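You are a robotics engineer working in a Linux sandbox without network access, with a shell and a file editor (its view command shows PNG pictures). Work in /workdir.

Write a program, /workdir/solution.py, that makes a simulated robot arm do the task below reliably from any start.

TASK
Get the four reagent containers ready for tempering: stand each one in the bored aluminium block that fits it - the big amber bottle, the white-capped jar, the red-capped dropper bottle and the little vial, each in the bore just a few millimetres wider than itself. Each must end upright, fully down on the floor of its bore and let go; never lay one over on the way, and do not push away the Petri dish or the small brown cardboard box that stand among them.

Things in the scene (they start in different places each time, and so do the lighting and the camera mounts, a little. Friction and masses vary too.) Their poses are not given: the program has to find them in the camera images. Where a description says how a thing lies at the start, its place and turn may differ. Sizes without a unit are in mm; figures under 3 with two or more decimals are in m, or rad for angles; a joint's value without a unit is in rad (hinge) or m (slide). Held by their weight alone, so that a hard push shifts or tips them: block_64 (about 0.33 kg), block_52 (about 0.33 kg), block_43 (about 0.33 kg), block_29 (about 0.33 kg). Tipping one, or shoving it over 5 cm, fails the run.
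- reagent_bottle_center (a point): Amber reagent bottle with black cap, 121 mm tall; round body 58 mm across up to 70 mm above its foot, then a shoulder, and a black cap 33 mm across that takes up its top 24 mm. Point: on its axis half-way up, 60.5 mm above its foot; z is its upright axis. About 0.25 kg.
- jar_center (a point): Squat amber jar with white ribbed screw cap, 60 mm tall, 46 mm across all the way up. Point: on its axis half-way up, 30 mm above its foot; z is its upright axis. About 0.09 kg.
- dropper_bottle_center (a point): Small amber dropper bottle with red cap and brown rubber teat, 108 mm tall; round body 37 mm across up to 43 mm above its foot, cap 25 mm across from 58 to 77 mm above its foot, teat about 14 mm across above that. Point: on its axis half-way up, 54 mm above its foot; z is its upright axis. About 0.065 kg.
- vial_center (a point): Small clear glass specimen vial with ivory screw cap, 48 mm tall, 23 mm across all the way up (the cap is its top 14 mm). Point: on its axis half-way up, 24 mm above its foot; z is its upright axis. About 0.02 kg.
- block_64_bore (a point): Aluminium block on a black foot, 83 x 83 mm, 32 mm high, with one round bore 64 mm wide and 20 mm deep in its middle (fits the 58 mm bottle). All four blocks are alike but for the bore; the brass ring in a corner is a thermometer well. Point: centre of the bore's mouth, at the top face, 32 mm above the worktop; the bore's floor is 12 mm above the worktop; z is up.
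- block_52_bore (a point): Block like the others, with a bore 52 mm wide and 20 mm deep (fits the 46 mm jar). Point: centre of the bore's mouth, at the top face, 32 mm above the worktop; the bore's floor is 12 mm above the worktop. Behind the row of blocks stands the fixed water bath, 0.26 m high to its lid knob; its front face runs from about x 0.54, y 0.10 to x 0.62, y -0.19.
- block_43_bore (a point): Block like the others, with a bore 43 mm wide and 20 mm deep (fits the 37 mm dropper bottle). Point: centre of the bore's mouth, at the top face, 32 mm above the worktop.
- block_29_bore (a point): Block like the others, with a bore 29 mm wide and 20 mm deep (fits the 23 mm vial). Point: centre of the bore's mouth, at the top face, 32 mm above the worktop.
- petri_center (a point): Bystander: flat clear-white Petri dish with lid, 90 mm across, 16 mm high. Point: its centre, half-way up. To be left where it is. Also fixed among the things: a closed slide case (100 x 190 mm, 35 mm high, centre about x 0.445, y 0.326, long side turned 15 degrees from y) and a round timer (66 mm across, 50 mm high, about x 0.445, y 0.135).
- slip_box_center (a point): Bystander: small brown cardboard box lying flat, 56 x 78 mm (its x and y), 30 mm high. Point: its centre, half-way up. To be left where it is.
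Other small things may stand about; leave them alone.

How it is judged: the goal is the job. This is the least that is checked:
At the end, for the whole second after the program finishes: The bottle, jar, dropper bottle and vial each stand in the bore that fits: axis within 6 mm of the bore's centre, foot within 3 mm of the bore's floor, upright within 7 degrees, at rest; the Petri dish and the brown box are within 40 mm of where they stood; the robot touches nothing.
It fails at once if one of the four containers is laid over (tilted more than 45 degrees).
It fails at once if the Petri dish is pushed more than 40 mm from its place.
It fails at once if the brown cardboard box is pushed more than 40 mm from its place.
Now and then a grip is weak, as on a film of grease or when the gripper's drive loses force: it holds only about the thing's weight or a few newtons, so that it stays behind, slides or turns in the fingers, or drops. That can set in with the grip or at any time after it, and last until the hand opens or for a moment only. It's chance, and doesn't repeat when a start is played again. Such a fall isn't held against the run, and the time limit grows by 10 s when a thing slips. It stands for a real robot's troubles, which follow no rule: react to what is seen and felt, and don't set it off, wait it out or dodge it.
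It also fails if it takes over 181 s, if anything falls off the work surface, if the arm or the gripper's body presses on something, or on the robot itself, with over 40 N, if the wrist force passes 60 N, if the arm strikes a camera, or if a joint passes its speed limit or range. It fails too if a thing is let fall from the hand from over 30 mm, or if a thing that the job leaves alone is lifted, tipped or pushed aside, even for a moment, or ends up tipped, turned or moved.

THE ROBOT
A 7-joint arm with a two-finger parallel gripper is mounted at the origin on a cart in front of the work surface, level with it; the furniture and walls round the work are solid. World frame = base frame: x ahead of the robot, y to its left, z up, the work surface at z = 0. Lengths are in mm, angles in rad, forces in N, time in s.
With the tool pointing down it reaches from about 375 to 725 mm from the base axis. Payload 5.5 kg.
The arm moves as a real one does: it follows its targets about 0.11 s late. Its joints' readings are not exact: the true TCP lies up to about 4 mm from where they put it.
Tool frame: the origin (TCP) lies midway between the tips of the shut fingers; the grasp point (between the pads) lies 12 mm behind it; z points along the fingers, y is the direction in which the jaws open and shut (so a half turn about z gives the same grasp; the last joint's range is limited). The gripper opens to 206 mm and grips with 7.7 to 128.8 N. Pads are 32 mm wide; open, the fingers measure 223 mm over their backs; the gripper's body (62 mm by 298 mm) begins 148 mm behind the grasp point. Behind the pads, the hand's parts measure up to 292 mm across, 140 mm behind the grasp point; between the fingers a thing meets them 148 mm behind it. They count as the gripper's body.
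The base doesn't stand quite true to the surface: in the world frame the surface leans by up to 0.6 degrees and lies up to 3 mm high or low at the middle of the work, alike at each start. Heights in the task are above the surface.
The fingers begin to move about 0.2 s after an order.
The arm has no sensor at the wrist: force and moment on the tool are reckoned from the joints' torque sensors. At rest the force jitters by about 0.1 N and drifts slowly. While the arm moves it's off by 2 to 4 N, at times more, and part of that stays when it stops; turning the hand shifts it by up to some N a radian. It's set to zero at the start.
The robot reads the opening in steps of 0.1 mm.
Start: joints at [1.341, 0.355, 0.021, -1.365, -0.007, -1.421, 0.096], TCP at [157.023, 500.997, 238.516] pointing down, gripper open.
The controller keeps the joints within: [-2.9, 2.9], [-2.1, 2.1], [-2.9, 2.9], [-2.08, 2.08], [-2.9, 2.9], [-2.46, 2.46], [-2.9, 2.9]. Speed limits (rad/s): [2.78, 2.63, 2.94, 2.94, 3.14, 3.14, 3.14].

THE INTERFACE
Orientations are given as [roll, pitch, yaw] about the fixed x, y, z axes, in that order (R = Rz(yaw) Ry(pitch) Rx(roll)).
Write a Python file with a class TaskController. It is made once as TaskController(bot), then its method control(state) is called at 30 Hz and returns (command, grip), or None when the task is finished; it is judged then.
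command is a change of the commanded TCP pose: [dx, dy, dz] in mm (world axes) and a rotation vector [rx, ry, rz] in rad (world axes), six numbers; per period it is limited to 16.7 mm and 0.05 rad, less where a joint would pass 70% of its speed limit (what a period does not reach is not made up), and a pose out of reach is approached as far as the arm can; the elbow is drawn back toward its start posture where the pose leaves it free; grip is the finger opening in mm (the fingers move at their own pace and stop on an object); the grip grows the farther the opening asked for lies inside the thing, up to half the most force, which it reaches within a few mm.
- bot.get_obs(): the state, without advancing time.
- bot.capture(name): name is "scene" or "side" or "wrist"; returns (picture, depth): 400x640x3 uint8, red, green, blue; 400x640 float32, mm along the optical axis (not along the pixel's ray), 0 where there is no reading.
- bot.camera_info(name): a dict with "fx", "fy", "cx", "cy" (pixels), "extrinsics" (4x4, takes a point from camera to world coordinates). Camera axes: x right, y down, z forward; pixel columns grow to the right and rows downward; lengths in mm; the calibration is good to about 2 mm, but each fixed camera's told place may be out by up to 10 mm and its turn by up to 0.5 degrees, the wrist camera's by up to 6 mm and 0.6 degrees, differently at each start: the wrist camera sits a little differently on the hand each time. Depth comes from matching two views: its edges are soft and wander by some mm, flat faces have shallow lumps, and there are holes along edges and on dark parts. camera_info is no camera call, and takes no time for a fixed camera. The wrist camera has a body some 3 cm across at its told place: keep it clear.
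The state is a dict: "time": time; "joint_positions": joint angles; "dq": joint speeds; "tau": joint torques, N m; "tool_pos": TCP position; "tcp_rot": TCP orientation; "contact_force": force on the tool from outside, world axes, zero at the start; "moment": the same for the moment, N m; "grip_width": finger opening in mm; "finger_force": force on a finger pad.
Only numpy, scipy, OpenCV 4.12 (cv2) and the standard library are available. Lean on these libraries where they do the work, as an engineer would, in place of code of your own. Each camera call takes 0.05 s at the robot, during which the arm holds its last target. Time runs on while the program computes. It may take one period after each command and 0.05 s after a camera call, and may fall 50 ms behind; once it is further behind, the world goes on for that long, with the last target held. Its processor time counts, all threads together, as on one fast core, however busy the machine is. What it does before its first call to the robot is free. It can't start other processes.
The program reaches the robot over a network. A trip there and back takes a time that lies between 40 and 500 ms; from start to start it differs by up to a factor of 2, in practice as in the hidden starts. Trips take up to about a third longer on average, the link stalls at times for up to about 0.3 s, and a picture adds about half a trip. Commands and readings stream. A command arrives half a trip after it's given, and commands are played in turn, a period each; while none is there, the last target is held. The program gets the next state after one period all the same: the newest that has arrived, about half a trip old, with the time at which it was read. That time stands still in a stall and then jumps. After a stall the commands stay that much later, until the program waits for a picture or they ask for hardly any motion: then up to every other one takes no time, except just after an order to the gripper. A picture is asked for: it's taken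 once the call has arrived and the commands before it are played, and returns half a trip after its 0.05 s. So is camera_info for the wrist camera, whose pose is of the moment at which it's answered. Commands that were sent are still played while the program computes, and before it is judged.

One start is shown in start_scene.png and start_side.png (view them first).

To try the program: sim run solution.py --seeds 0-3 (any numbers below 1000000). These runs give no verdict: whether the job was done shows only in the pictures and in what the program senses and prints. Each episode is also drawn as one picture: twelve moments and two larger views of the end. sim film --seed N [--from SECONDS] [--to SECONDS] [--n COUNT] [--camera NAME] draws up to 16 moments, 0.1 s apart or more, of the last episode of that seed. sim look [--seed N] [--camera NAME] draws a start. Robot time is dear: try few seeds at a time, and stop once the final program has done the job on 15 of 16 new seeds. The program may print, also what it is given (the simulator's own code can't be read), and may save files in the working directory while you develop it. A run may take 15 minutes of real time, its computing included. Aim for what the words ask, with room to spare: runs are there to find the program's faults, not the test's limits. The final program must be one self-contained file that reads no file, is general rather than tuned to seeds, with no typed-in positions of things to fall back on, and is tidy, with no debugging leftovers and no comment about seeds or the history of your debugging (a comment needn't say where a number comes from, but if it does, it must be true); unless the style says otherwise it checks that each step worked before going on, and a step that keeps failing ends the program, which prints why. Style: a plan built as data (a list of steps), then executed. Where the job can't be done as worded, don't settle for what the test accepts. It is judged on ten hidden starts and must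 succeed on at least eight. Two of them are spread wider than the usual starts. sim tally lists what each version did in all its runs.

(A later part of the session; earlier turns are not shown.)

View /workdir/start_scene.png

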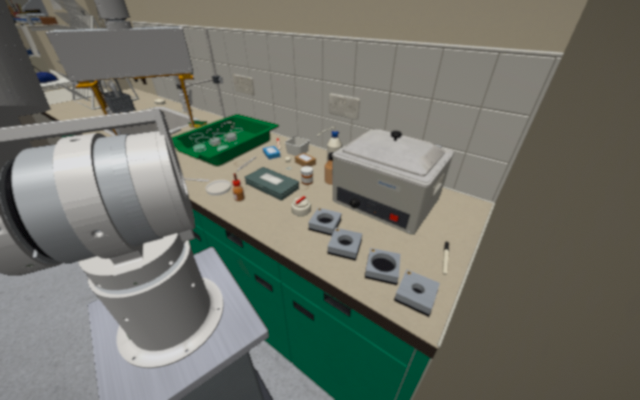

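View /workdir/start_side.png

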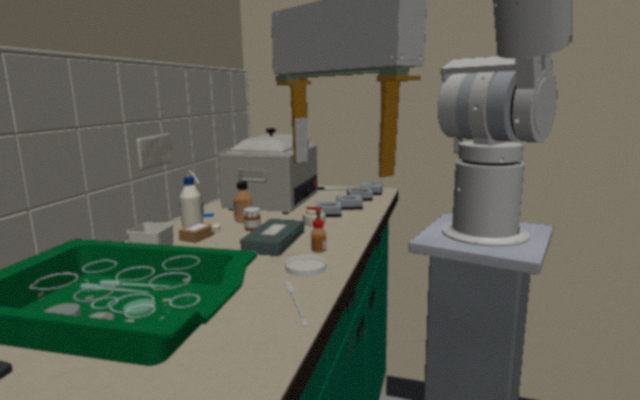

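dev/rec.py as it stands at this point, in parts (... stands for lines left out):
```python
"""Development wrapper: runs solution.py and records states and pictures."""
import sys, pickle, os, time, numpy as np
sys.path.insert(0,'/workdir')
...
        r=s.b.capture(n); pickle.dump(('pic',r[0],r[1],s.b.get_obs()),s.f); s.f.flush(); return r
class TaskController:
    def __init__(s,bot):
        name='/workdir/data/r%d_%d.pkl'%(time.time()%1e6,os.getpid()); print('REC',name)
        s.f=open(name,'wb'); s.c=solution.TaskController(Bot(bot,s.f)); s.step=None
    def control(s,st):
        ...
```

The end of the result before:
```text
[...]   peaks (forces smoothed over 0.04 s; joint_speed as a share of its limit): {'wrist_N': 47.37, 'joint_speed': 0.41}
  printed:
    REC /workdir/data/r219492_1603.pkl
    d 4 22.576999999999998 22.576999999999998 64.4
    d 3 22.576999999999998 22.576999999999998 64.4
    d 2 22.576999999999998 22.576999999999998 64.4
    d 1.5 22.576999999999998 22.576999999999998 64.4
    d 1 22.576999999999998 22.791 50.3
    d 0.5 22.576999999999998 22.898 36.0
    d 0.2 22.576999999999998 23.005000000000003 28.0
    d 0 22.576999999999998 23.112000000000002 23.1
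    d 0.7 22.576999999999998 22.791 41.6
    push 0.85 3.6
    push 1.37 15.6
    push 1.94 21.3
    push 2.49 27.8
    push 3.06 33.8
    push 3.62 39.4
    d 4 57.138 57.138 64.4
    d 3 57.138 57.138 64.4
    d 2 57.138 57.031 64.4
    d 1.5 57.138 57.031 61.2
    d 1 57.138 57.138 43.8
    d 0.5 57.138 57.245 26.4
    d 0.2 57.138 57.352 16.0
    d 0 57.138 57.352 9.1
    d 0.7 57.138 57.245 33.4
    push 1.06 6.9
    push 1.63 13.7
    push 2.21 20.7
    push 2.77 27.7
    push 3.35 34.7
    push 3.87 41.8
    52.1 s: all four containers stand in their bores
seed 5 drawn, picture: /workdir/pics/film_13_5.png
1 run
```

```bash
cd /workdir; python3 - <<'E'
s=open('solution.py').read()
def between(a,b): return s[s.index(a):s.index(b)]
camera=between("@dataclass\nclass Picture","class View:")
view=between("class View:","def surface_distance")
surf=between("def surface_distance","def fit_container")
bores=between("def find_bores","# ---------------------------------------------------------------- obstacles")
head='''"""Stand four reagent containers in the bored blocks that fit them.

The wrist camera does all the measuring. It is first calibrated against the
hand, then maps the bench. From the map a plan (a list of steps) is built and
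executed; when a step fails, steps that mend the damage are put into the plan.
Lengths are in mm, angles in rad, forces in N, times in s.
"""
from collections import Counter
from dataclasses import dataclass
from typing import Callable, Optional

import cv2
import numpy as np
from scipy.optimize import least_squares
from scipy.spatial.transform import Rotation

RATE = 30.0
UP = np.array([0.0, 0.0, 1.0])
ATTEMPTS = 4

BLOCK_HEIGHT = 32.0
BORE_DEPTH = 20.0

# The hand, in the tool frame.
PAD_HALF_WIDTH = 16.0
FINGER_THICKNESS = 10.0
BODY_HALF_SIZE = (31.0, 149.0)
BODY_EDGE_Z = -167.5
FIRM_GRIP = 45.0

# The arm's links.
SHOULDER_HEIGHT, UPPER_ARM, FOREARM, WRIST_TO_TCP = 333.0, 458.0, 365.0, 469.0

# TCP positions from which the wrist camera covers the arm's reach.
VIEWPOINTS = np.array([(550.0, 320.0, 270.0), (280.0, 260.0, 270.0), (330.0, -110.0, 250.0), (500.0, -120.0, 295.0)])
VIEW_YAW = 0.26


class StepFailed(Exception):
    """A step did not have the effect it should have."""


class TryAgain(StepFailed):
    """A step failed, but left things so that it can simply be repeated."""


@dataclass(frozen=True)
class Container:
    name: str
    outline: tuple      # (radius, height) corners of what shows in depth, from the top down
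    radius: float
    cap_radius: float
    cap_top: float
    cap_colour: str
    bore: float         # diameter of the bore that fits
    tip_heights: tuple  # heights of the finger tips above the foot in a grasp, best first

    @property
    def height(self):
        return self.outline[0][1]

    @property
    def clear_glass(self):
        """Whether only the cap shows in depth."""
        return self.outline[-1][1] > 0


CONTAINERS = (
    Container("bottle", ((0, 121), (16.5, 121), (16.5, 90), (24, 80), (29, 70), (29, 0)),
              29.0, 16.5, 121.0, "black", 64.0, (34.0, 44.0, 54.0)),
    Container("jar", ((0, 60), (23, 60), (23, 0)),
              23.0, 23.0, 60.0, "white", 52.0, (27.0, 35.0, 43.0)),
    Container("dropper bottle",
              ((0, 108), (5, 106), (7, 98), (6, 77), (12.5, 77), (12.5, 55), (18.5, 44), (18.5, 0)),
              18.5, 12.5, 77.0, "red", 43.0, (26.0, 31.0)),
    Container("vial", ((0, 49.5), (11.5, 49.5), (11.5, 34)),
              11.5, 11.5, 49.5, "white", 29.0, (26.0, 32.0, 38.0)),
)


'''
geo=between("# ---------------------------------------------------------------- geometry","def pointing_down")+'''def attitude(yaw, pitch=0.0):
    """The tool pointing down at a yaw, then pitched about the jaws' direction (camera side up)."""
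    return Rotation.from_euler("xyz", [np.pi, 0.0, yaw]) * Rotation.from_rotvec([0.0, pitch, 0.0])


def wrap(angle):
    return (angle + np.pi) % (2 * np.pi) - np.pi


def unit(vector):
    return vector / np.linalg.norm(vector)


def heading(angle):
    return np.stack([np.cos(angle), np.sin(angle), np.zeros_like(angle)], axis=-1)


def ring(count, axis=UP):
    """Unit vectors spread evenly about an axis."""
    return Rotation.align_vectors([axis], [UP])[0].apply(heading(np.linspace(0, 2 * np.pi, count, endpoint=False)))


def thin(points, count):
    return points[::max(1, len(points) // count)]


# ---------------------------------------------------------------- vision

'''
view=view.replace("Rotation.align_vectors([axis], [UP])[0].apply(ring(72))","ring(72, axis)")
view=view.replace('''    def depth_gap(''','''    def colours(self, points):
        return self.camera.colours(self.rgb, self.tool.inverse().apply(points))

    def depth_gap(''').replace("self.camera.colours(self.rgb, self.tool.inverse().apply(samples))","self.colours(samples)")
vision2='''def agreement(view, container, placement, cloud, tolerance=3.0):
    """The share of a cloud's points that a container so placed explains."""
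    distance, _ = surface_distance(container, placement, thin(cloud, 400), view.eye)
    return np.mean(1 / (1 + (distance / tolerance) ** 4))


def fit_container(view, container, cloud, guess, turn_axes=(), windows=(8.0, 3.5)):
    """Fit a container's shape to the points near a guess; None if too few lie on it."""
    middle = guess.at(container.height / 2)
    cloud = thin(cloud[((cloud - middle) ** 2).sum(axis=1) < (container.height / 2 + 25) ** 2], 3000)
    turn_axes = np.reshape(turn_axes, (-1, 3))

    def placement_of(p):
        axis = Rotation.from_rotvec(p[3:] @ turn_axes / 50).apply(guess.axis)
        return Placement(middle + p[:3] - axis * container.height / 2, axis)

    def misfit(p, points):
        return np.r_[surface_distance(container, placement_of(p), points, view.eye)[0], 0.2 * p]

    shift = np.zeros(3 + len(turn_axes))
    for window in windows:
        distance, facing = surface_distance(container, placement_of(shift), cloud, view.eye)
        near = thin(cloud[facing & (abs(distance) < window)], 500)
        if len(near) < 25:
            return None
        shift = least_squares(misfit, shift, args=(near,), loss="soft_l1", f_scale=0.7, max_nfev=12).x
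    placement = placement_of(shift)
    top = placement.at(container.height)
    if container.cap_colour == "white" and placement.axis @ unit(view.eye - top) > 0.8:
        # A flat white top has a sharper edge in colour than in depth.
        rim, _, share = view.fit_rim(top, container.cap_radius - 0.5, 3.5, placement.axis)
        if share > 0.3:
            placement.foot = placement.foot + rim - top
    return placement


def best_fit(view, container, cloud, guesses, turn_axes):
    """The placement that best explains a cloud, refined from the likeliest guesses; None if none does."""
    guesses = sorted(guesses, key=lambda guess: -agreement(view, container, guess, cloud, 5.0))[:5]
    fits = [fit_container(view, container, cloud, guess, turn_axes, (12.0, 6.0, 3.5)) for guess in guesses]
    fits = [(agreement(view, container, fit, cloud), fit) for fit in fits if fit is not None]
    share, fit = max(fits, key=lambda pair: pair[0], default=(0.0, None))
    return fit if share > 0.55 else None


def has_colour(pixels, name):
    red, green, blue = np.median(pixels, axis=0) + 1.0
    if name == "red":
        return red > 1.5 * green
    if name == "black":
        return max(red, green, blue) < 120
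    return min(red, green) > 90 and red < 1.3 * green and green < 1.3 * red and blue < 1.25 * red


def find_standing(view, container):
    """Places where a view shows the container standing on the bench."""
    band = view.solid & (view.height > container.cap_top - 4.5) & (view.height < container.height + 6)
    band = cv2.morphologyEx(band.astype(np.uint8), cv2.MORPH_CLOSE, np.ones((3, 3), np.uint8))
    count, labels, stats, _ = cv2.connectedComponentsWithStats(band)
    cloud = view.points[view.solid & (view.height > 4)]
    taller = view.points[view.solid & (view.height > container.height + 8)]
    size = 2 * container.cap_radius
    places = []
    for label in range(1, count):
        if not 25 < stats[label, cv2.CC_STAT_AREA] < 6000:
            continue
        blob = (labels == label) & view.solid
        centre, sides, _ = cv2.minAreaRect(view.points[blob][:, :2].astype(np.float32))
        if (min(sides) < 0.7 * size - 1 or max(sides) > 1.15 * size + 7
                or abs(np.percentile(view.height[blob], 97) - container.height) > 9
                or not has_colour(view.rgb[blob], container.cap_colour)
                or np.sum(np.linalg.norm(taller[:, :2] - centre, axis=1) < container.cap_radius + 5) > 10):
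            continue
        place = fit_container(view, container, cloud, Placement(view.above_bench(np.array(centre), 0.0), UP))
        if place is not None:
            places.append(place)
    return places


def find_loose(view, container, rise, near):
    """The container in any posture, given how far each pixel rises above the known things; or None."""
    new = view.solid & (rise > 6) & (view.height < 175)
    count, labels = cv2.connectedComponents(cv2.dilate(new.astype(np.uint8), np.ones((7, 7), np.uint8)))
    blobs = [view.points[new & (labels == label)] for label in range(1, count)]
    blobs = [blob for blob in blobs if len(blob) > 0.4 * container.radius ** 2 + 10]
    for cloud in sorted(blobs, key=lambda blob: np.linalg.norm(blob.mean(axis=0)[:2] - near[:2]))[:3]:
        top = cloud[cloud[:, 2] > np.percentile(cloud[:, 2], 97) - 4].mean(axis=0)
        if container.clear_glass and top[2] - view.bench_z(top) < 2 * container.radius + 8:
            place = find_lying_glass(view, container, cloud, rise)
        else:
            place = find_posture(view, container, cloud, top)
        if place is not None and place.at(container.height / 2)[2] > view.bench_z(top) + container.radius - 6:
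            return place
    return None


def find_posture(view, container, cloud, top):
    upright = fit_container(view, container, cloud, Placement(top - container.height * UP, UP), (), (10.0, 5.0, 3.5))
    if upright is not None and agreement(view, container, upright, cloud) > 0.8:
        return upright
    centre = cloud.mean(axis=0) - 0.6 * container.radius * unit(view.eye - top)
    along = np.arange(container.outline[-1][1] + 6, container.height, 12.0)
    guesses = [Placement(centre - height * axis, axis) for tilt in (0.25, 0.65, 1.1, 1.57)
               for axis in np.sin(tilt) * ring(16) + np.cos(tilt) * UP for height in along]
    place = best_fit(view, container, cloud, guesses, np.eye(3))
    if place is not None and place.tilt > 1.0 and len(container.outline) == 3 and not container.clear_glass:
        # A plain cylinder fits either way round; its white cap is the brighter end.
        ends = np.array([[place.at(h) for h in (3, 5, 7)], [place.at(container.height - h) for h in (3, 5, 7)]])
        brightness = view.colours(ends + container.radius * UP).sum(axis=(1, 2))
        if brightness[0] > brightness[1]:
            place = Placement(place.at(container.height), -place.axis)
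    return place


def find_lying_glass(view, container, cap, rise):
    """A clear vial on its side: its cap, and the thick glass of its foot as a low bump beyond."""
    def at_axis_height(points):
        level = view.bench_z(points) + container.radius
        return view.eye + (points - view.eye) * ((level - view.eye[2]) / (points[:, 2] - view.eye[2]))[:, None]

    centre = at_axis_height(cap).mean(axis=0)
    cap_height = (container.height + container.outline[-1][1]) / 2
    bumps = centre - at_axis_height(view.points[view.valid & (rise > 3) & (view.height < 2 * container.radius + 3)])
    bumps = bumps[abs(np.linalg.norm(bumps, axis=1) - cap_height) < 8]
    if len(bumps) < 5:
        return None
    likeliest = max(ring(36), key=lambda axis: np.sum(np.linalg.norm(bumps - cap_height * axis, axis=1) < 12))
    axis = unit(bumps[np.linalg.norm(bumps - cap_height * likeliest, axis=1) < 15].mean(axis=0))
    return Placement(centre - cap_height * axis, axis)


'''
rest='''# ---------------------------------------------------------------- obstacles

class HeightMap:
    """Top of whatever stands at each place; a thing taller than the water bath counts as a wall."""
    CELL = 3.0
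    ORIGIN = np.array([-100.0, -700.0])
    SHAPE = (380, 540)
    WALL = 275.0

    def __init__(self, views):
        height = np.zeros(self.SHAPE, np.float32)
        seen = np.zeros(self.SHAPE, np.uint8)
        for view in views:
            beyond_base = np.linalg.norm(view.points[..., :2], axis=2) > 230
            keep = view.solid & (view.height > -8) & beyond_base
            cells = self.cells(view.points[keep])
            np.maximum.at(height, cells, view.height[keep].astype(np.float32))
            seen[cells] = 1
        height[height < 3.5] = 0.0
        _, labels = cv2.connectedComponents(cv2.dilate((height > 100).astype(np.uint8), self.disc(3)))
        height[np.isin(labels, labels[height > self.WALL]) & (height > 100)] = 2000.0
        plane = np.mean([view.plane for view in views], axis=0)
        places = self.ORIGIN + self.CELL * np.moveaxis(np.indices(self.SHAPE), 0, -1)
        self.bench = (places @ plane[:2] + plane[2]).astype(np.float32)
        self.top = self.bench + height
        self.inland = self.distance_within(cv2.morphologyEx(seen, cv2.MORPH_CLOSE, self.disc(45)))

    def cells(self, points):
        index = ((points[..., :2] - self.ORIGIN) / self.CELL).astype(np.int32)
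        return np.clip(index[..., 0], 0, self.SHAPE[0] - 1), np.clip(index[..., 1], 0, self.SHAPE[1] - 1)

    def distance_within(self, region):
        return cv2.distanceTransform(region.astype(np.uint8), cv2.DIST_L2, 5) * self.CELL

    def disc(self, radius):
        size = 2 * round(radius / self.CELL) + 1
        return cv2.getStructuringElement(cv2.MORPH_ELLIPSE, (size, size))

    def footprint(self, centre, radius):
        row, column = self.cells(centre)
        blank = np.zeros(self.SHAPE, np.uint8)
        return cv2.circle(blank, (int(column), int(row)), round(radius / self.CELL), 1, -1) > 0

    def erase(self, container, placement):
        area = self.footprint(placement.foot, container.radius + 12)
        self.top[area] = self.bench[area]

    def grown(self, margin, standing):
        """The map with standing containers added and everything widened by a margin."""
        top = self.top.copy()
        for container, placement in standing:
            top[self.footprint(placement.foot, container.radius)] = placement.foot[2] + container.height
        return cv2.dilate(top, self.disc(margin))

    def lowest_z(self, grown, shape, xy, yaw):
        """Lowest TCP height at which a shape, given for the tool pointing down, clears a grown map."""
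        cos, sin = np.cos(yaw)[..., None], np.sin(yaw)[..., None]
        offsets = np.stack([cos * shape[:, 0] + sin * shape[:, 1], sin * shape[:, 0] - cos * shape[:, 1]], axis=-1)
        return (grown[self.cells(xy[..., None, :] + offsets)] + shape[:, 2]).max(axis=-1)


def hand_shape(opening, pitch, load=()):
    """Points on the underside of the pitched hand and its load; parts behind the fingers have room added."""
    def outline(x, y, half_x, half_y, z):
        xs = x + np.linspace(-half_x, half_x, int(half_x / 7) + 2)
        ys = y + np.linspace(-half_y, half_y, int(half_y / 7) + 2)
        return [(a, b, z) for a in xs for b in ys if a in xs[[0, -1]] or b in ys[[0, -1]]]

    leaning = abs(pitch) > 0.1
    half = FINGER_THICKNESS / 2
    points = outline(73, 10, 20, 20, -232.0) + [(0, y, -146.0) for y in np.linspace(-130, 130, 11)] + list(load)
    for z in np.arange(-146.0, -270.0 if leaning else -147.0, -30.0):
        points += outline(0, 0, *BODY_HALF_SIZE, z)
    for z in np.arange(-260.0, -500.0 if leaning else -261.0, -30.0):
        points += list((80 if z < -400 else 62) * ring(16) + z * UP)
    for z in np.arange(0.0, -140.0 if leaning else -1.0, -20.0):
        for side in (-1, 1):
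            points += outline(0, side * (opening / 2 + half), PAD_HALF_WIDTH, half, z)
    return Rotation.from_rotvec([0.0, pitch, 0.0]).apply(points)


def container_shape(container, placement):
    """Points on the lower side of a container."""
    circle = ring(12, placement.axis)
    points = [placement.foot[None], placement.foot + circle * container.radius / 2]
    points += [placement.at(height) + radius * circle for radius, height in container.outline[1:-1]]
    return np.vstack(points + [placement.foot + circle * container.radius])


def reachable(position, yaw, pitch=0.0):
    """Whether the arm reaches a pose with room to its joint limits."""
    pitch = np.asarray(pitch)
    pointing = np.sin(pitch)[..., None] * heading(yaw) - np.cos(pitch)[..., None] * UP
    wrist = position - WRIST_TO_TCP * pointing - SHOULDER_HEIGHT * UP
    span, radius = np.linalg.norm(wrist, axis=-1), np.linalg.norm(wrist[..., :2], axis=-1)
    bearing = np.arctan2(wrist[..., 1], wrist[..., 0])
    slope = np.arctan2(wrist[..., 2], radius) - np.arccos(
        np.clip((span ** 2 + FOREARM ** 2 - UPPER_ARM ** 2) / (2 * span * FOREARM), -1, 1))
    forearm = np.cos(slope)[..., None] * heading(bearing) + np.sin(slope)[..., None] * UP
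    bend = np.arccos(np.clip((forearm * pointing).sum(axis=-1), -1, 1))
    return ((span > 428) & (span < 815) & (radius > 340) & (radius < 790) & (bend > 0.35) & (bend < 2.3)
            & (abs(yaw - bearing) < 2.62 - 0.7 * abs(pitch)))


# ---------------------------------------------------------------- motion

class Arm:
    """Motions as generators that yield one command per control period."""

    def __init__(self, bot):
        self.bot = bot
        self.state = bot.get_obs()
        self.target = self.pose
        self.grip = self.opening

    @property
    def pose(self):
        return Pose(np.array(self.state["tool_pos"], float), Rotation.from_euler("xyz", self.state["tcp_rot"]))

    @property
    def yaw(self):
        """Yaw of the target, unwrapped about the direction in which the arm reaches."""
        bearing = np.arctan2(self.target.position[1], self.target.position[0])
        across = self.target.rotation.apply([0, 1, 0])
        return bearing + wrap(np.arctan2(across[0], -across[1]) - bearing)

    @property
    def pitch(self):
        return np.arcsin(self.target.rotation.apply([1, 0, 0])[2])

    @property
    def force(self):
        return np.array(self.state["contact_force"], float)

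    @property
    def opening(self):
        return float(self.state["grip_width"])

    @property
    def squeeze(self):
        return float(self.state["finger_force"])

    def command(self, pose):
        turn = (pose.rotation * self.target.rotation.inv()).as_rotvec()
        change = np.r_[pose.position - self.target.position, turn]
        self.target = pose
        return change

    def wait(self, duration, until=lambda: False):
        for _ in range(round(duration * RATE)):
            yield np.zeros(6)
            if until():
                return True
        return False

    def follow(self, positions, rotations, speed, watch=None):
        """Run along a path at a cruising speed, easing in and out; `watch` may raise to stop it."""
        turns = (rotations[1:] * rotations[:-1].inv()).as_rotvec()
        lengths = np.linalg.norm(np.diff(positions, axis=0), axis=1)
        times = np.r_[0, np.cumsum(np.hypot(lengths / speed, np.linalg.norm(turns, axis=1)) + 1e-6)]
        ramp = np.hanning(round(min(0.8, 0.2 + 0.8 * np.sqrt(times[-1])) * RATE))
        progress = np.cumsum(np.convolve(np.ones(int(times[-1] * RATE) + 1), ramp))
        for place in np.interp(progress / progress[-1] * times[-1], times, np.arange(len(times))):
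            i = min(int(place), len(turns) - 1)
            if watch:
                watch()
            yield self.command(Pose(positions[i] + (place - i) * (positions[i + 1] - positions[i]),
                                    Rotation.from_rotvec((place - i) * turns[i]) * rotations[i]))

    def move(self, position, speed, rotation=None, watch=None):
        start = self.target
        rotations = Rotation.concatenate([start.rotation, start.rotation if rotation is None else rotation])
        yield from self.follow(np.array([start.position, position]), rotations, speed, watch)

    def settle(self, tolerance, watch=None):
        """Wait until the arm rests at its target; returns whether it does."""
        recent = {}

        def at_rest():
            if watch:
                watch()
            now, position = self.state["time"], self.pose.position
            recent[now] = position
            window = np.array([p for time, p in recent.items() if time > now - 0.17])
            return (now - min(recent) > 0.16 and len(window) > 2 and np.ptp(window, axis=0).max() < 0.5 * tolerance
                    and np.linalg.norm(position - self.target.position) < tolerance)
        return (yield from self.wait(1.6, at_rest))

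    def arrive(self, tolerance, watch=None):
        """Settle, and make up for motion that the robot's own limits cut off."""
        for _ in range(3):
            settled = yield from self.settle(tolerance, watch)
            goal, actual = self.target, self.pose
            near = settled or np.linalg.norm(goal.position - actual.position) < 2.0
            if near and (goal.rotation * actual.rotation.inv()).magnitude() < 0.02:
                return
            if np.abs(self.state["dq"]).max() < 0.01 and np.linalg.norm(self.force) < 12:
                self.target = actual
                yield from self.move(goal.position, 60, goal.rotation, watch)
        raise StepFailed("the arm does not reach its target")

    def descend(self, position, speed, tolerance):
        """Move down through what should be free space, and back off if it is not."""
        start, rest = self.target.position, self.force

        def watch():
            if np.linalg.norm(self.force - rest) > 12:
                raise StepFailed("the hand met something on the way down")
        try:
            yield from self.move(position, speed, watch=watch)
            yield from self.arrive(tolerance, watch)
        except StepFailed:
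            for _ in range(4):
                yield self.command(Pose(self.target.position + 2 * UP, self.target.rotation))
            yield from self.move(start, speed)
            raise

    def probe(self, distance):
        """Creep down until something is felt; returns whether it was.

        The arm is stiff and its readings come late, so the target is never put more than
        a fraction of a mm beyond where the arm was last reported: that bounds the force.
        """
        rest, rotation = self.force[2], self.target.rotation
        x, y, z = self.target.position
        lag, end = self.pose.position[2] - z, z - distance
        waited = 0.0
        for _ in range(round((2 + distance) * RATE)):
            reported = self.pose.position[2] - lag
            if self.force[2] - rest > 4:
                yield self.command(Pose(np.array([x, y, reported + 0.1]), rotation))
                return True
            if z == end:
                waited += 1 / RATE
                if reported < end + 0.3 or waited > 0.8:
                    return False
            z = max(end, min(z, max(z - 0.2, reported - 0.9)))
            yield self.command(Pose(np.array([x, y, z]), rotation))
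        return True

    def take_picture(self):
        rgb, depth = self.bot.capture("wrist")
        self.state = self.bot.get_obs()
        return Picture(rgb, depth, self.pose, self.opening)


# ---------------------------------------------------------------- the task

@dataclass
class Step:
    action: Callable
    container: Optional[Container] = None

    @property
    def label(self):
        name = self.action.__name__.replace("_", " ")
        return f"{name}: {self.container.name}" if self.container else name


class TaskController:
    def __init__(self, bot):
        self.bot = bot
        self.arm = Arm(bot)
        self.camera = None
        self.pictures = []
        self.map = None
        self.places = {}      # container -> its Placement in the world
        self.mouths = {}      # container -> centre of its bore's mouth
        self.grasp_height = 0.0
        self.held = None      # the container in the hand
        self.in_hand = None   # its Placement in the tool frame
        self.failures = Counter()
        self.plan = [Step(self.survey)]
        self.commands = self.execute()

    def control(self, state):
        self.arm.state = state
        command = next(self.commands, None)
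        return None if command is None else (command, self.arm.grip)

    # ---- the plan and its execution

    def pick_steps(self, container):
        return [Step(action, container) for action in (self.approach, self.grasp, self.lift)]

    def place_steps(self, container):
        return [Step(action, container) for action in (self.carry, self.insert, self.release)]

    def transfer_steps(self, container):
        return self.pick_steps(container) + self.place_steps(container)

    def execute(self):
        """Run the plan. A step may return further steps, which then come next."""
        while self.plan:
            step = self.plan.pop(0)
            try:
                further = yield from (step.action(step.container) if step.container else step.action())
                self.plan[:0] = further or []
            except StepFailed as reason:
                self.failures[step.label] += 1
                print(f"{self.arm.state['time']:.1f} s: step '{step.label}' failed: {reason}")
                if self.failures[step.label] >= ATTEMPTS:
                    print(f"Giving up: step '{step.label}' keeps failing.")
                    return
                if step.container is None or (isinstance(reason, TryAgain) and self.failures[step.label] % 2):
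                    self.plan.insert(0, step)
                else:
                    others = [later for later in self.plan if later.container is not step.container]
                    self.plan = [Step(self.recover, step.container)] + others
        print(f"{self.arm.state['time']:.1f} s: all four containers stand in their bores")

    # ---- seeing

    def look(self, tolerance=1.0, watch=None):
        yield from self.arm.arrive(tolerance, watch)
        return View(self.camera, self.arm.take_picture())

    def obstacles(self, margin, but):
        return self.map.grown(margin, [(c, place) for c, place in self.places.items() if c is not but])

    def rise(self, view, container):
        """How far each pixel lies above the mapped things and the other containers."""
        known = self.obstacles(6, container) - self.map.bench
        return view.height - known[self.map.cells(view.points)]

    def cloud_near(self, view, container, centre, radius):
        cloud = view.points[view.solid & (self.rise(view, container) > 5)]
        return cloud[np.linalg.norm(cloud - centre, axis=1) < radius]

    def track_in_hand(self, view):
        """Update where the held container sits in the fingers; returns whether it has moved there."""
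        container, before, tool = self.held, self.in_hand, view.tool
        across = tool.rotation.apply([0, 1, 0])
        cloud = self.cloud_near(view, container, tool.position, container.height + 10)
        cloud = cloud[abs((cloud - tool.position) @ across) < container.radius + 1]
        seen = fit_container(view, container, cloud, before.moved(tool), [across]) if len(cloud) else None
        if len(cloud) > 25 and (seen is None or agreement(view, container, seen, cloud) < 0.78):
            pivot = np.array([before.foot[0] * (before.lean < 0.1), 0.0, -10.0])
            axes = [np.array([np.sin(lean), 0.0, -np.cos(lean)]) for lean in np.linspace(-1.5, 1.5, 13)]
            guesses = [before] + [Placement(pivot - height * axis, axis) for axis in axes
                                  for height in np.arange(30.0, container.height + 10, 6.0)]
            seen = best_fit(view, container, cloud, [guess.moved(tool) for guess in guesses], [across])
        if seen is None:
            raise StepFailed("it is not to be seen in the fingers")
        axis = tool.rotation.apply(before.axis)
        turned = np.arccos(min(1.0, seen.axis @ axis)) > (0.14 if container.clear_glass else 0.07)
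        if not turned:
            # So small a turn is within the noise, and leaving it out steadies the fit.
            guess = Placement(seen.at(container.cap_top) - container.cap_top * axis, axis)
            seen = fit_container(view, container, cloud, guess) or guess
        self.in_hand = seen.moved(tool.inverse())
        return turned or np.linalg.norm(self.in_hand.foot - before.foot) > 4

    def is_seated(self, container, place):
        offset = place.foot - self.mouths[container] + BORE_DEPTH * UP
        return place.tilt < 0.1 and np.linalg.norm(offset[:2]) < 6 and abs(offset[2]) < 3

    def grip_watch(self):
        """A watch that raises when the fingers' opening or force departs from what it is now."""
        opening, squeeze = self.arm.opening, self.arm.squeeze

        def watch():
            if abs(self.arm.opening - opening) > 2.5 or self.arm.squeeze < 0.5 * squeeze:
                raise StepFailed("the grip gave way")
        return watch

    # ---- moving among the things

    def roomiest(self, container, options, opening, load=()):
        """Of options (cost, TCP position, yaw, pitch), the reachable one that best trades cost for room."""
        if not options:
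            raise StepFailed("there is no room for the hand")
        costs, positions, yaws, pitches = (np.array(column) for column in zip(*options))
        costs = np.where(reachable(positions, yaws, pitches), costs, np.inf)
        totals = np.full(len(costs), np.inf)
        shapes = {pitch: hand_shape(opening, pitch, load) for pitch in set(pitches)}
        for margin in (27, 21, 15, 9, 6, 3):
            grown = self.obstacles(margin, container)
            for pitch, shape in shapes.items():
                hopeful = np.flatnonzero((pitches == pitch) & (costs + 60 / margin < totals.min()))
                lowest = self.map.lowest_z(grown, shape, positions[hopeful, :2], yaws[hopeful])
                clear = hopeful[lowest < positions[hopeful, 2] - 1]
                totals[clear] = costs[clear] + 60 / margin
        if not np.isfinite(totals.min()):
            raise StepFailed("there is no room for the hand")
        return options[np.argmin(totals)][1:]

    def travel(self, container, goal, yaw, pitch=0.0, watch=None):
        """Go to a pose: up, along a low and short curve that clears everything, and down."""
        arm, start = self.arm, self.arm.target.position
        distance = np.linalg.norm(goal[:2] - start[:2])
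        if distance < 5 and abs(yaw - arm.yaw) + abs(pitch - arm.pitch) < 0.05:
            yield from arm.move(goal, 60, attitude(yaw, pitch), watch)
            return
        load = container_shape(self.held, self.in_hand) if self.held else ()
        sweep = np.linspace(arm.pitch, pitch, 1 + int(np.ceil(abs(pitch - arm.pitch) / 0.3 - 0.05)))
        shape = np.vstack([hand_shape(max(arm.opening, arm.grip), angle, load) for angle in sweep])
        s = np.linspace(0, 1, 41)
        pitches = arm.pitch + (pitch - arm.pitch) * s
        spread = np.clip(distance / 300, 0.2, 1.0) * np.linspace(-240, 240, 9 if len(sweep) == 1 else 5)
        bends = (start[:2] + goal[:2]) / 2 + np.stack(np.meshgrid(spread, spread), axis=-1).reshape(-1, 1, 2)
        curves = np.outer((1 - s) ** 2, start[:2]) + (2 * s * (1 - s))[:, None] * bends + np.outer(s ** 2, goal[:2])
        costs = np.linalg.norm(np.diff(curves, axis=1), axis=2).sum(axis=1)
        if self.held:
            # What is dropped near the bench's edge falls off it.
            costs += 10 * np.clip(120 - self.map.inland[self.map.cells(curves)], 0, None).mean(axis=1)
        best = None
        for margin in (18, 9, 3):
            grown = self.obstacles(margin, container if self.held else None)
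            for begin, end in ((0, 1), (0, 0.55), (0.45, 1)):
                yaws = arm.yaw + (yaw - arm.yaw) * np.interp(s, [begin, end], [0, 1])
                z = self.map.lowest_z(grown, shape, curves, yaws[None]).max(axis=1) + (14 if self.held else 20)
                z = np.maximum(z, min(start[2], goal[2]))
                cost = costs + (6 if self.held else 2) * z + 3000 / margin + 60 * (1 - end + begin)
                paths = np.dstack([curves, np.broadcast_to(z[:, None], curves.shape[:2])])
                cost[~reachable(paths, yaws, pitches)[:, 3:-3].all(axis=1) | (z > 330)] = np.inf
                i = np.argmin(cost)
                if np.isfinite(cost[i]) and (best is None or cost[i] < best[0]):
                    best = (cost[i], curves[i], yaws, z[i])
            if best and best[3] < max(start[2], goal[2]) + 20:
                break
        if best is None:
            raise StepFailed("there is no clear path")
        _, curve, yaws, z = best
        if z > start[2] + 1:
            yield from arm.move(np.r_[start[:2], z], 110 if self.held else 220, watch=watch)
        heights = np.interp(s, [0, 1], [arm.target.position[2], max(z, goal[2])])
        rotations = Rotation.concatenate([attitude(*angles) for angles in zip(yaws, pitches)])
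        yield from arm.follow(np.column_stack([curve, heights]), rotations, 150 if self.held else 320, watch)
        if z > goal[2] + 1:
            yield from arm.move(goal, 110, watch=watch)

    def tcp_for(self, foot, rotation=None):
        """The TCP position that puts the held container's foot at a point."""
        return foot - (self.arm.target.rotation if rotation is None else rotation).apply(self.in_hand.foot)

    def let_go(self, container, foot):
        """Open the fingers about the container standing at `foot`, and rise clear of it."""
        arm = self.arm
        arm.grip = 2 * container.radius + 16
        if not (yield from arm.wait(2.0, lambda: arm.opening > arm.grip - 3)):
            raise StepFailed("the fingers do not open")
        self.held = None
        self.places[container] = Placement(foot, UP)
        yield from arm.move(np.r_[arm.target.position[:2], foot[2] + container.height + 28], 110)

    # ---- the steps

    def survey(self):
        """Calibrate the camera, map the bench, and plan the transfers."""
        arm = self.arm
        if self.camera is None:
            self.camera = WristCamera(self.bot.camera_info("wrist"), arm.pose)
            self.pictures.append(arm.take_picture())
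        arm.grip = 130.0
        repeats = self.failures["survey"]
        for viewpoint in VIEWPOINTS[::-1 if repeats % 2 else 1] + repeats * np.array([15.0, 35.0, 0.0]):
            yield from arm.move(viewpoint, 330, attitude(VIEW_YAW))
            yield from arm.arrive(2.5)
            self.pictures.append(arm.take_picture())
        self.camera.calibrate(self.pictures)
        views = [View(self.camera, picture) for picture in self.pictures]
        self.map = HeightMap(views)
        bores = [(np.linalg.norm(mouth - view.eye), mouth, size) for view in views for mouth, size in find_bores(view)]
        for container in CONTAINERS:
            sightings = [(np.linalg.norm(place.foot[:2] - view.eye[:2]), place) for view in views
                         for place in find_standing(view, container) if np.linalg.norm(place.foot) < 790]
            fitting = [bore for bore in bores if abs(bore[2] + 1 - container.bore) < 4]
            if not sightings or not fitting:
                raise StepFailed(f"the {container.name} or its bore is not in sight")
            self.places[container] = min(sightings, key=lambda sighting: sighting[0])[1]
            self.mouths[container] = min(fitting, key=lambda bore: bore[0])[1]
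            self.map.erase(container, self.places[container])
        # The farthest block is filled first, so that nothing is carried over a filled one.
        start = np.mean([place.foot for place in self.places.values()], axis=0)
        order = sorted(CONTAINERS, key=lambda container: -np.linalg.norm(self.mouths[container] - start))
        return [step for container in order for step in self.transfer_steps(container)]

    def grasp_position(self, place, height, rotation):
        """The TCP position for holding a container at a height along its axis."""
        if place.tilt < 0.12:
            return place.at(height)
        position = place.at(height + 10) + rotation.apply([0, 0, 10])
        corner = PAD_HALF_WIDTH * abs(rotation.apply([1, 0, 0])[2])
        position[2] = max(position[2], self.map.bench[self.map.cells(position)] + corner + 5)
        return position

    def approach(self, container):
        """Bring the open hand above the container and find it exactly."""
        arm, place = self.arm, self.places[container]
        if place.tilt < 0.12:
            bearing = np.arctan2(place.foot[1], place.foot[0])
            angles = [(0.5 * abs(yaw - 0.6), yaw, 0.0) for yaw in bearing + np.linspace(-2.6, 2.6, 101)]
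        else:
            # The jaws go across the container; the hand leans toward its top, so that it can be stood up.
            direction = np.arctan2(place.axis[1], place.axis[0])
            angles = [(4 * abs(lean - place.tilt / 2), direction + half_turns * np.pi, -lean * (-1) ** half_turns)
                      for half_turns in (-1, 0, 1) for lean in np.arange(0.0, 1.1, 0.15)
                      if place.tilt - 1.15 < lean < place.tilt]
        options = [(cost + 2.5 * rank, self.grasp_position(place, height, attitude(yaw, pitch)), yaw, pitch, height)
                   for cost, yaw, pitch in angles for rank, height in enumerate(container.tip_heights)]
        arm.grip = 2 * container.radius + 26
        position, yaw, pitch, self.grasp_height = self.roomiest(container, options, arm.grip)
        top = place.at(container.height)[2] + container.radius * np.sin(place.tilt)
        yield from self.travel(container, np.r_[position[:2], top + 24 + 16 * abs(pitch)], yaw, pitch)
        view = yield from self.look()
        cloud = self.cloud_near(view, container, place.at(container.height / 2), container.height / 2 + 25)
        turn_axes = np.eye(3) if place.tilt > 0.12 and not container.clear_glass else ()
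        seen = fit_container(view, container, cloud, place, turn_axes, (12.0, 6.0, 3.5)) if len(cloud) else None
        if seen is None or agreement(view, container, seen, cloud) < 0.5:
            raise StepFailed("it is not where it was seen")
        self.places[container] = seen

    def grasp(self, container):
        arm, place = self.arm, self.places[container]
        position = self.grasp_position(place, self.grasp_height, arm.target.rotation)
        yield from arm.move(np.r_[position[:2], max(position[2], arm.target.position[2] - 10)], 60)
        if place.tilt < 0.12:
            yield from arm.descend(position, 90, 0.9)
        else:
            yield from arm.descend(position + 3 * UP, 40, 1.2)
            yield from arm.probe(3.0)
        # Closing to less than the cap's width catches a bottle that slides.
        for arm.grip in np.arange(2 * container.radius + 8, 2 * container.cap_radius - 9, -2.0):
            yield np.zeros(6)
        yield from arm.wait(1.2, lambda: arm.squeeze > FIRM_GRIP)
        yield from arm.wait(0.2)
        self.held, self.in_hand = container, place.moved(arm.pose.inverse())
        self.in_hand.foot[1] = self.in_hand.axis[1] = 0.0  # the jaws centre it
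        if abs(arm.opening - 2 * container.radius) > 3:
            raise StepFailed(f"the fingers stopped {arm.opening:.1f} mm apart")
        if arm.squeeze < FIRM_GRIP:
            self.held, arm.grip = None, 2 * container.radius + 16
            yield from arm.wait(2.0, lambda: arm.opening > arm.grip - 3)
            raise TryAgain("the grip is weak")

    def lift(self, container):
        watch = self.grip_watch()
        yield from self.arm.move(self.arm.target.position + 10 * UP, 40, watch=watch)
        if self.track_in_hand((yield from self.look(1.5, watch))):
            raise StepFailed("it moved in the fingers")

    def carry(self, container):
        """Bring the container above its bore, the hand turned so that there is room to go down."""
        arm, mouth = self.arm, self.mouths[container]
        yaws = np.r_[arm.yaw, np.arctan2(mouth[1], mouth[0]) + np.linspace(-2.6, 2.6, 101)]
        options = [(0.5 * abs(yaw - arm.yaw), self.tcp_for(mouth - (BORE_DEPTH - 3) * UP, attitude(yaw)), yaw, 0.0)
                   for yaw in yaws]
        _, yaw, _ = self.roomiest(container, options, 2 * container.radius + 16)
        yield from self.travel(container, self.tcp_for(mouth + 16 * UP, attitude(yaw)), yaw, 0.0, self.grip_watch())

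    def check_upright_in_hand(self, view):
        self.track_in_hand(view)
        if self.in_hand.lean > 0.06:
            raise StepFailed("it has turned in the fingers")

    def insert(self, container):
        """Line the container up with the bore by sight, then feel it in and down to the floor."""
        arm = self.arm
        for clearance in (7.0, 6.0, 6.0):
            view = yield from self.look(0.9)
            self.check_upright_in_hand(view)
            mouth = view.above_bench(self.mouths[container], BLOCK_HEIGHT)
            for search in (6.0, 2.5):
                mouth, _, share = view.fit_rim(mouth, container.bore / 2 - 0.3, search, darker_inside=True)
            if share < 0.15:
                yield from arm.move(self.tcp_for(self.mouths[container] + 25 * UP), 40)
                raise TryAgain("the bore's rim is not in sight")
            self.mouths[container] = mouth
            error = view.tool.apply(self.in_hand.foot) - mouth
            if np.linalg.norm(error[:2]) < 1.0 and error[2] < 9:
                break
            yield from arm.move(arm.target.position - error + clearance * UP, 40)
        else:
            yield from arm.arrive(0.9)
        lined_up = arm.target.position[:2] - (self.in_hand.moved(arm.pose).foot - mouth)[:2] / 2
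        yield from arm.descend(np.r_[lined_up, self.tcp_for(mouth + 2 * UP)[2]], 20, 0.9)
        if (yield from arm.probe(4.0)):
            yield from arm.move(arm.target.position + 12 * UP, 40)
            raise TryAgain("it met the block")
        self.track_in_hand((yield from self.look(1.2)))
        # With a light grip it slides in the fingers before it can press hard on the floor.
        arm.grip = max(arm.grip, arm.opening - 0.3) if arm.squeeze > FIRM_GRIP else arm.grip
        above_floor = self.tcp_for(mouth - (BORE_DEPTH - 1.8) * UP)[2]
        yield from arm.descend(np.r_[lined_up, min(above_floor, arm.target.position[2])], 30, 1.0)
        yield from arm.probe(3.3)

    def release(self, container):
        """Let go, and check by sight that the container stands on the floor of its bore."""
        yield from self.let_go(container, self.mouths[container] - BORE_DEPTH * UP)
        view = yield from self.look(2.0)
        place = self.places[container]
        self.mouths[container] = view.above_bench(place.foot, BLOCK_HEIGHT)
        cloud = self.cloud_near(view, container, place.at(container.height / 2), container.height / 2 + 20)
        seen = fit_container(view, container, cloud, place) if len(cloud) else None
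        if seen is None or agreement(view, container, seen, cloud) < 0.65 or not self.is_seated(container, seen):
            raise StepFailed("it does not stand in its bore")

    def recover(self, container):
        """Find out what has become of the container, and plan from there."""
        arm = self.arm
        yield from arm.settle(2.0)
        if self.held and arm.opening > arm.grip + 1.5:
            self.track_in_hand((yield from self.look(1.5)))
            at_bore = np.linalg.norm((arm.target.position - self.mouths[container])[:2]) < 80
            if at_bore and self.in_hand.lean < 0.06 and not self.failures[Step(self.insert, container).label]:
                return self.place_steps(container)
            return [Step(self.set_down, container)] + self.transfer_steps(container)
        place = yield from self.search(container)
        if self.is_seated(container, place):
            return []
        stand_up = self.pick_steps(container) + [Step(self.set_down, container)] if place.tilt > 0.12 else []
        return stand_up + self.transfer_steps(container)

    def search(self, container):
        """Look for a container that has left the hand: first nearby, then all over the bench."""
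        arm, last = self.arm, self.arm.target.position
        self.held = None
        self.places.pop(container, None)
        yield from arm.move(np.r_[last[:2], max(last[2], 165.0)], 150)
        arm.grip = 130.0
        for spot in [last, *sorted(VIEWPOINTS + [60, 0, 0], key=lambda point: np.linalg.norm(point - last))]:
            options = [(z / 40 + abs(yaw - arm.yaw), np.r_[(spot - 50 * heading(yaw))[:2], z], yaw, 0.0)
                       for yaw in np.arange(-1.6, 2.6, 0.2) for z in (165.0, 220.0, 280.0)]
            yield from self.travel(container, *self.roomiest(container, options, arm.grip))
            view = yield from self.look(2.0)
            place = find_loose(view, container, self.rise(view, container), spot)
            if place is not None:
                self.places[container] = place
                return place
        raise StepFailed("it is nowhere to be seen")

    def set_down(self, container):
        """Stand the held container on a free patch of the bench nearby, to take a fresh grip."""
        arm = self.arm
        lean = np.arctan2(self.in_hand.axis[0], -self.in_hand.axis[2])
        pitch = lean if abs(lean) > 0.1 else 0.0
        here = self.in_hand.moved(arm.target).foot
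        spots = here + np.stack(np.meshgrid(*[np.arange(-300.0, 301.0, 20.0)] * 2, [0.0]), axis=-1).reshape(-1, 3)
        cells = self.map.cells(spots)
        free = self.obstacles(0, container) - self.map.bench < 5
        room = np.minimum(self.map.distance_within(free), self.map.inland - 25)[cells] - container.radius
        spots[:, 2] = self.map.bench[cells]
        regraspable = reachable(spots + 30 * UP, np.zeros(len(spots)))
        usable = (room > 5) & regraspable
        rotations = {yaw: attitude(yaw, pitch) for yaw in arm.yaw + 0.3 * np.arange(-12, 13) if -2.2 < yaw < 3.2}
        options = [(np.sqrt(np.linalg.norm((spot - here)[:2])) / 2 + 40 / min(space, 45) + abs(yaw - arm.yaw),
                    self.tcp_for(spot + 8 * UP, rotation), yaw, pitch)
                   for spot, space in zip(spots[usable], room[usable]) for yaw, rotation in rotations.items()]
        position, yaw, _ = self.roomiest(container, options, 2 * container.radius + 16)
        if np.linalg.norm((position - arm.target.position)[:2]) > 5 or abs(pitch - arm.pitch) > 0.05:
            yield from self.travel(container, position + 4 * UP, yaw, pitch, self.grip_watch())
        view = yield from self.look(1.2)
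        self.track_in_hand(view)
        place = self.in_hand.moved(view.tool)
        gap = place.foot[2] - container.radius * np.sin(place.tilt) - view.bench_z(place.foot)
        if gap > 3:
            yield from arm.descend(arm.target.position - (gap - 3) * UP, 30, 1.0)
        yield from arm.probe(np.clip(gap + 3, 1.0, 6.0))
        for arm.grip in np.arange(arm.opening - 1, arm.opening + 4, 0.4):
            yield np.zeros(6)
        yield from self.let_go(container, view.above_bench(place.foot, 0.0))
'''
geo=geo.replace('''        return np.arccos(np.clip(self.axis[2], -1, 1))
''','''        """Angle from upright, in the world frame."""
        return np.arccos(np.clip(self.axis[2], -1, 1))

    @property
    def lean(self):
        """Angle from hanging straight along the fingers, in the tool frame."""
        return np.pi - self.tilt
''')
rest=rest.replace("costs, positions, yaws, pitches = (np.array(column) for column in zip(*options))","costs, positions, yaws, pitches, *_ = (np.array(column) for column in zip(*options))").replace("Of options (cost, TCP position, yaw, pitch), the reachable one that best trades cost for room.","Of options (cost, TCP position, yaw, pitch, ...), the one that best trades cost for room.")
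open('solution.py','w').write(head+geo+camera+view+surf+vision2+bores+rest)
E
cat > dev/rec.py <<'E'
"""Development wrapper: runs solution.py and records states and pictures."""
import sys, pickle, os, time, numpy as np
sys.path.insert(0,'/workdir')
import solution
class Bot:
    def __init__(s,b,f): s.b=b; s.f=f
    def get_obs(s): return s.b.get_obs()
    def camera_info(s,n):
        i=s.b.camera_info(n); pickle.dump(('info',i,s.b.get_obs()),s.f); return i
    def capture(s,n):
        r=s.b.capture(n); pickle.dump(('pic',r[0],r[1],s.b.get_obs()),s.f); s.f.flush(); return r
class TaskController:
    def __init__(s,bot):
        name='/workdir/data/r%d_%d.pkl'%(time.time()%1e6,os.getpid()); print('REC',name)
        s.f=open(name,'wb'); s.c=solution.TaskController(Bot(bot,s.f)); s.step=None; s.obj=None
    def control(s,st):
        r=s.c.control(st); c=s.c
        fr=c.commands.gi_frame; obj=fr.f_locals.get('step') if fr else None; step=obj and obj.label
        if obj is not s.obj: s.obj=obj; s.step=step; s.t0=st['time']; pickle.dump(('step',step,st['time'],{k.name:(v.foot,v.axis) for k,v in c.places.items()},{k.name:v for k,v in c.mouths.items()},None if c.in_hand is None else (c.in_hand.foot,c.in_hand.axis)),s.f)
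        if r is not None: r=s.tamper(st,*r)
        pickle.dump(('st',st,c.arm.target.position,c.arm.grip,step),s.f); s.f.flush()
        return r
    def tamper(s,st,cmd,grip): return cmd,grip
E
cat > dev/t8.py <<'E'
# offline: agreement scores for in-hand / approach / release pictures, and loose search on the drop pictures
from ld import *
import solution,time,os
def ctl(r,n):
    c=object.__new__(solution.TaskController);c.camera=r.cam;c.map=HeightMap([View(r.cam,p) for p in r.pics[:n]])
    for k in CONTAINERS:c.map.erase(k,Placement(*r.steps[1][2][k.name]))
    return c
by={k.name:k for k in CONTAINERS}
for key in ('1206','1207','1296','1297','1337'):
    r=Rec(key);r.cam=WristCamera(r.info[0],tp(r.info[1]));r.cam.calibrate(r.pics[:4]);c=ctl(r,4);out={}
    for p,(t,st) in list(zip(r.pics,r.pst))[4:]:
        a,n=st[0].split(' ',1);k=by[n];c.places={by[m]:Placement(*v) for m,v in st[2].items()};v=View(r.cam,p)
        if a in('lift','insert'):
            c.held=k;c.in_hand=b=Placement(*st[4]);t0=time.time();m=c.track_in_hand(v);dt=time.time()-t0
            cloud=c.cloud_near(v,k,v.tool.position,k.height+10);cloud=cloud[abs((cloud-v.tool.position)@v.tool.rotation.apply([0,1,0]))<k.radius+1]
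            ag=agreement(v,k,c.in_hand.moved(v.tool),cloud);off=agreement(v,k,Placement(c.in_hand.foot-[0,0,8],c.in_hand.axis).moved(v.tool),cloud)
            out.setdefault(n,[]).append('%s %d %.2f/%.2f %s %.2fs'%(a,m,ag,off,(c.in_hand.foot-b.foot).round(1),dt))
        else:
            pl=c.places[k] if a=='approach' else Placement(st[3][n]-20*UP,UP)
            cloud=c.cloud_near(v,k,pl.at(k.height/2),k.height/2+25);f=fit_container(v,k,cloud,pl,(),(12,6,3.5))
            out.setdefault(n,[]).append('%s %.2f h%.1f'%(a,agreement(v,k,f,cloud),f.foot[2]-v.bench_z(f.foot)))
    for n in out:print(key,n[:4],' | '.join(out[n]))
r=Rec('1539');c=ctl(r,5)
for i,n in((9,'vial'),(10,'vial'),(15,'dropper bottle'),(20,'dropper bottle'),(25,'bottle')):
    st=r.pst[i][1];c.places={by[m]:Placement(*v) for m,v in st[2].items()};v=View(r.cam,r.pics[i]);t0=time.time()
    f=find_loose(v,by[n],c.rise(v,by[n]),v.tool.position);print(n,f,time.time()-t0)
E
OMP_NUM_THREADS=1 python3 dev/t8.py
```

```text
1206 bott approach 0.98 h-0.4 | lift 0 0.99/0.46 [ 0.4 -0.3 -0.2] 0.04s | insert 0 1.00/0.46 [ 0.5 -0.3 -0.2] 0.04s | release 0.99 h11.6
1206 vial approach 0.95 h-0.0 | lift 0 0.81/0.28 [-0.7 -0.  -0.2] 0.03s | insert 0 0.84/0.29 [-0.4 -0.1 -0.2] 0.04s | release 0.96 h12.0
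1206 jar approach 0.98 h-0.1 | lift 0 0.99/0.30 [ 0.7 -0.2 -0.2] 0.04s | insert 0 0.99/0.30 [ 0.7 -0.1 -0.1] 0.04s | release 0.98 h11.8
1206 drop approach 0.96 h-0.2 | lift 0 0.98/0.71 [ 0.2 -0.6 -0.5] 0.06s | insert 0 0.98/0.72 [ 0.1 -0.4 -0.6] 0.07s | release 0.98 h11.6
1207 jar approach 0.98 h0.1 | lift 0 0.99/0.30 [ 0.2  0.1 -0.6] 0.04s | insert 0 0.99/0.29 [ 0.1  0.1 -0.6] 0.04s | release 0.98 h12.1
1207 bott approach 0.99 h-0.1 | lift 0 0.99/0.43 [-0.6  0.1 -0.3] 0.05s | insert 0 0.99/0.45 [-0.6  0.1 -0.4] 0.05s | release 0.99 h11.8
1207 vial approach 0.98 h0.2 | lift 0 0.79/0.27 [ 1.5  0.2 -0.7] 0.04s | insert 0 0.80/0.25 [ 1.3 -0.  -0.6] 0.03s | release 0.97 h12.0
1207 drop approach 0.98 h-0.3 | lift 0 0.96/0.66 [-0.2 -0.5 -0.7] 0.07s | insert 0 0.97/0.67 [-0.3 -0.3 -0.7] 0.07s | release 0.96 h11.7
1296 drop approach 0.98 h-0.6 | lift 0 0.99/0.71 [ 1.7  0.2 -0.3] 0.06s | insert 0 0.98/0.70 [ 1.8 -0.  -0.4] 0.06s | release 0.97 h11.6
1296 bott approach 0.98 h-0.4 | lift 0 0.99/0.46 [ 0.8 -0.2 -0.4] 0.04s | insert 0 1.00/0.46 [ 0.8 -0.2 -0.4] 0.04s | release 0.98 h11.7
1296 vial approach 0.97 h-0.8 | lift 0 0.82/0.28 [-0.7 -0.1  0.9] 0.04s | insert 0 0.86/0.29 [-0.8 -0.2  0.9] 0.04s | release 0.97 h12.0
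1296 jar approach 0.99 h-0.1 | lift 0 0.99/0.29 [0.  0.1 0. ] 0.04s | insert 0 0.99/0.27 [ 0.1  0.2 -0.1] 0.04s | release 0.98 h12.0
1297 bott approach 0.98 h-0.9 | lift 0 0.99/0.47 [0.6 0.  0.7] 0.05s | insert 0 0.99/0.48 [ 0.5 -0.   0.6] 0.05s | release 0.99 h11.0
1297 drop approach 0.95 h-1.3 | lift 0 0.99/0.71 [0.1 0.1 1.6] 0.06s | insert 0 0.99/0.73 [0.1 0.4 1.5] 0.06s | release 0.96 h11.2
1297 jar approach 0.98 h-0.3 | lift 0 0.99/0.29 [0.1 0.3 0.4] 0.04s | insert 0 0.99/0.28 [0.  0.3 0.5] 0.04s | release 0.98 h11.6
1297 vial approach 0.96 h0.1 | lift 0 0.81/0.26 [ 0.2 -0.   0.2] 0.03s | insert 0 0.84/0.25 [0.1 0.3 0.1] 0.04s | release 0.96 h11.8
1337 jar approach 0.99 h0.2 | lift 0 0.98/0.30 [-0.2  0.2 -0.6] 0.04s | insert 0 0.99/0.29 [-0.2  0.3 -0.6] 0.04s | release 0.98 h12.2
1337 bott approach 0.98 h-0.4 | lift 0 0.99/0.45 [ 0.   0.3 -0.2] 0.04s | insert 0 0.99/0.46 [ 0.2  0.3 -0.2] 0.05s | release 0.99 h12.1
1337 vial approach 0.98 h0.3 | lift 0 0.76/0.22 [ 1.4  0.2 -0.5] 0.14s | insert 0 0.84/0.25 [ 1.4  0.4 -0.6] 0.03s | release 0.97 h12.3
1337 drop approach 0.98 h-0.2 | lift 0 0.98/0.69 [ 0.8  0.1 -1.1] 0.06s | insert 0 0.99/0.70 [ 0.8 -0.2 -1.4] 0.07s | release 0.97 h12.0
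vial Placement(foot=array([354.647, 170.987,   7.132]), axis=array([-0.977,  0.214,  0.003])) 0.011141777038574219
vial Placement(foot=array([355.8  , 172.329,   7.255]), axis=array([-0.982,  0.189,  0.002])) 0.010239124298095703
dropper bottle Placement(foot=array([359.888, 222.299,  14.392]), axis=array([ 0.081, -0.997, -0.012])) 0.6944746971130371
dropper bottle Placement(foot=array([359.522, 223.41 ,  15.585]), axis=array([ 0.122, -0.992, -0.025])) 0.80953049659729
bottle Placement(foot=array([526.224, 178.821,  -4.11 ]), axis=array([0., 0., 1.])) 0.03344845771789551
```

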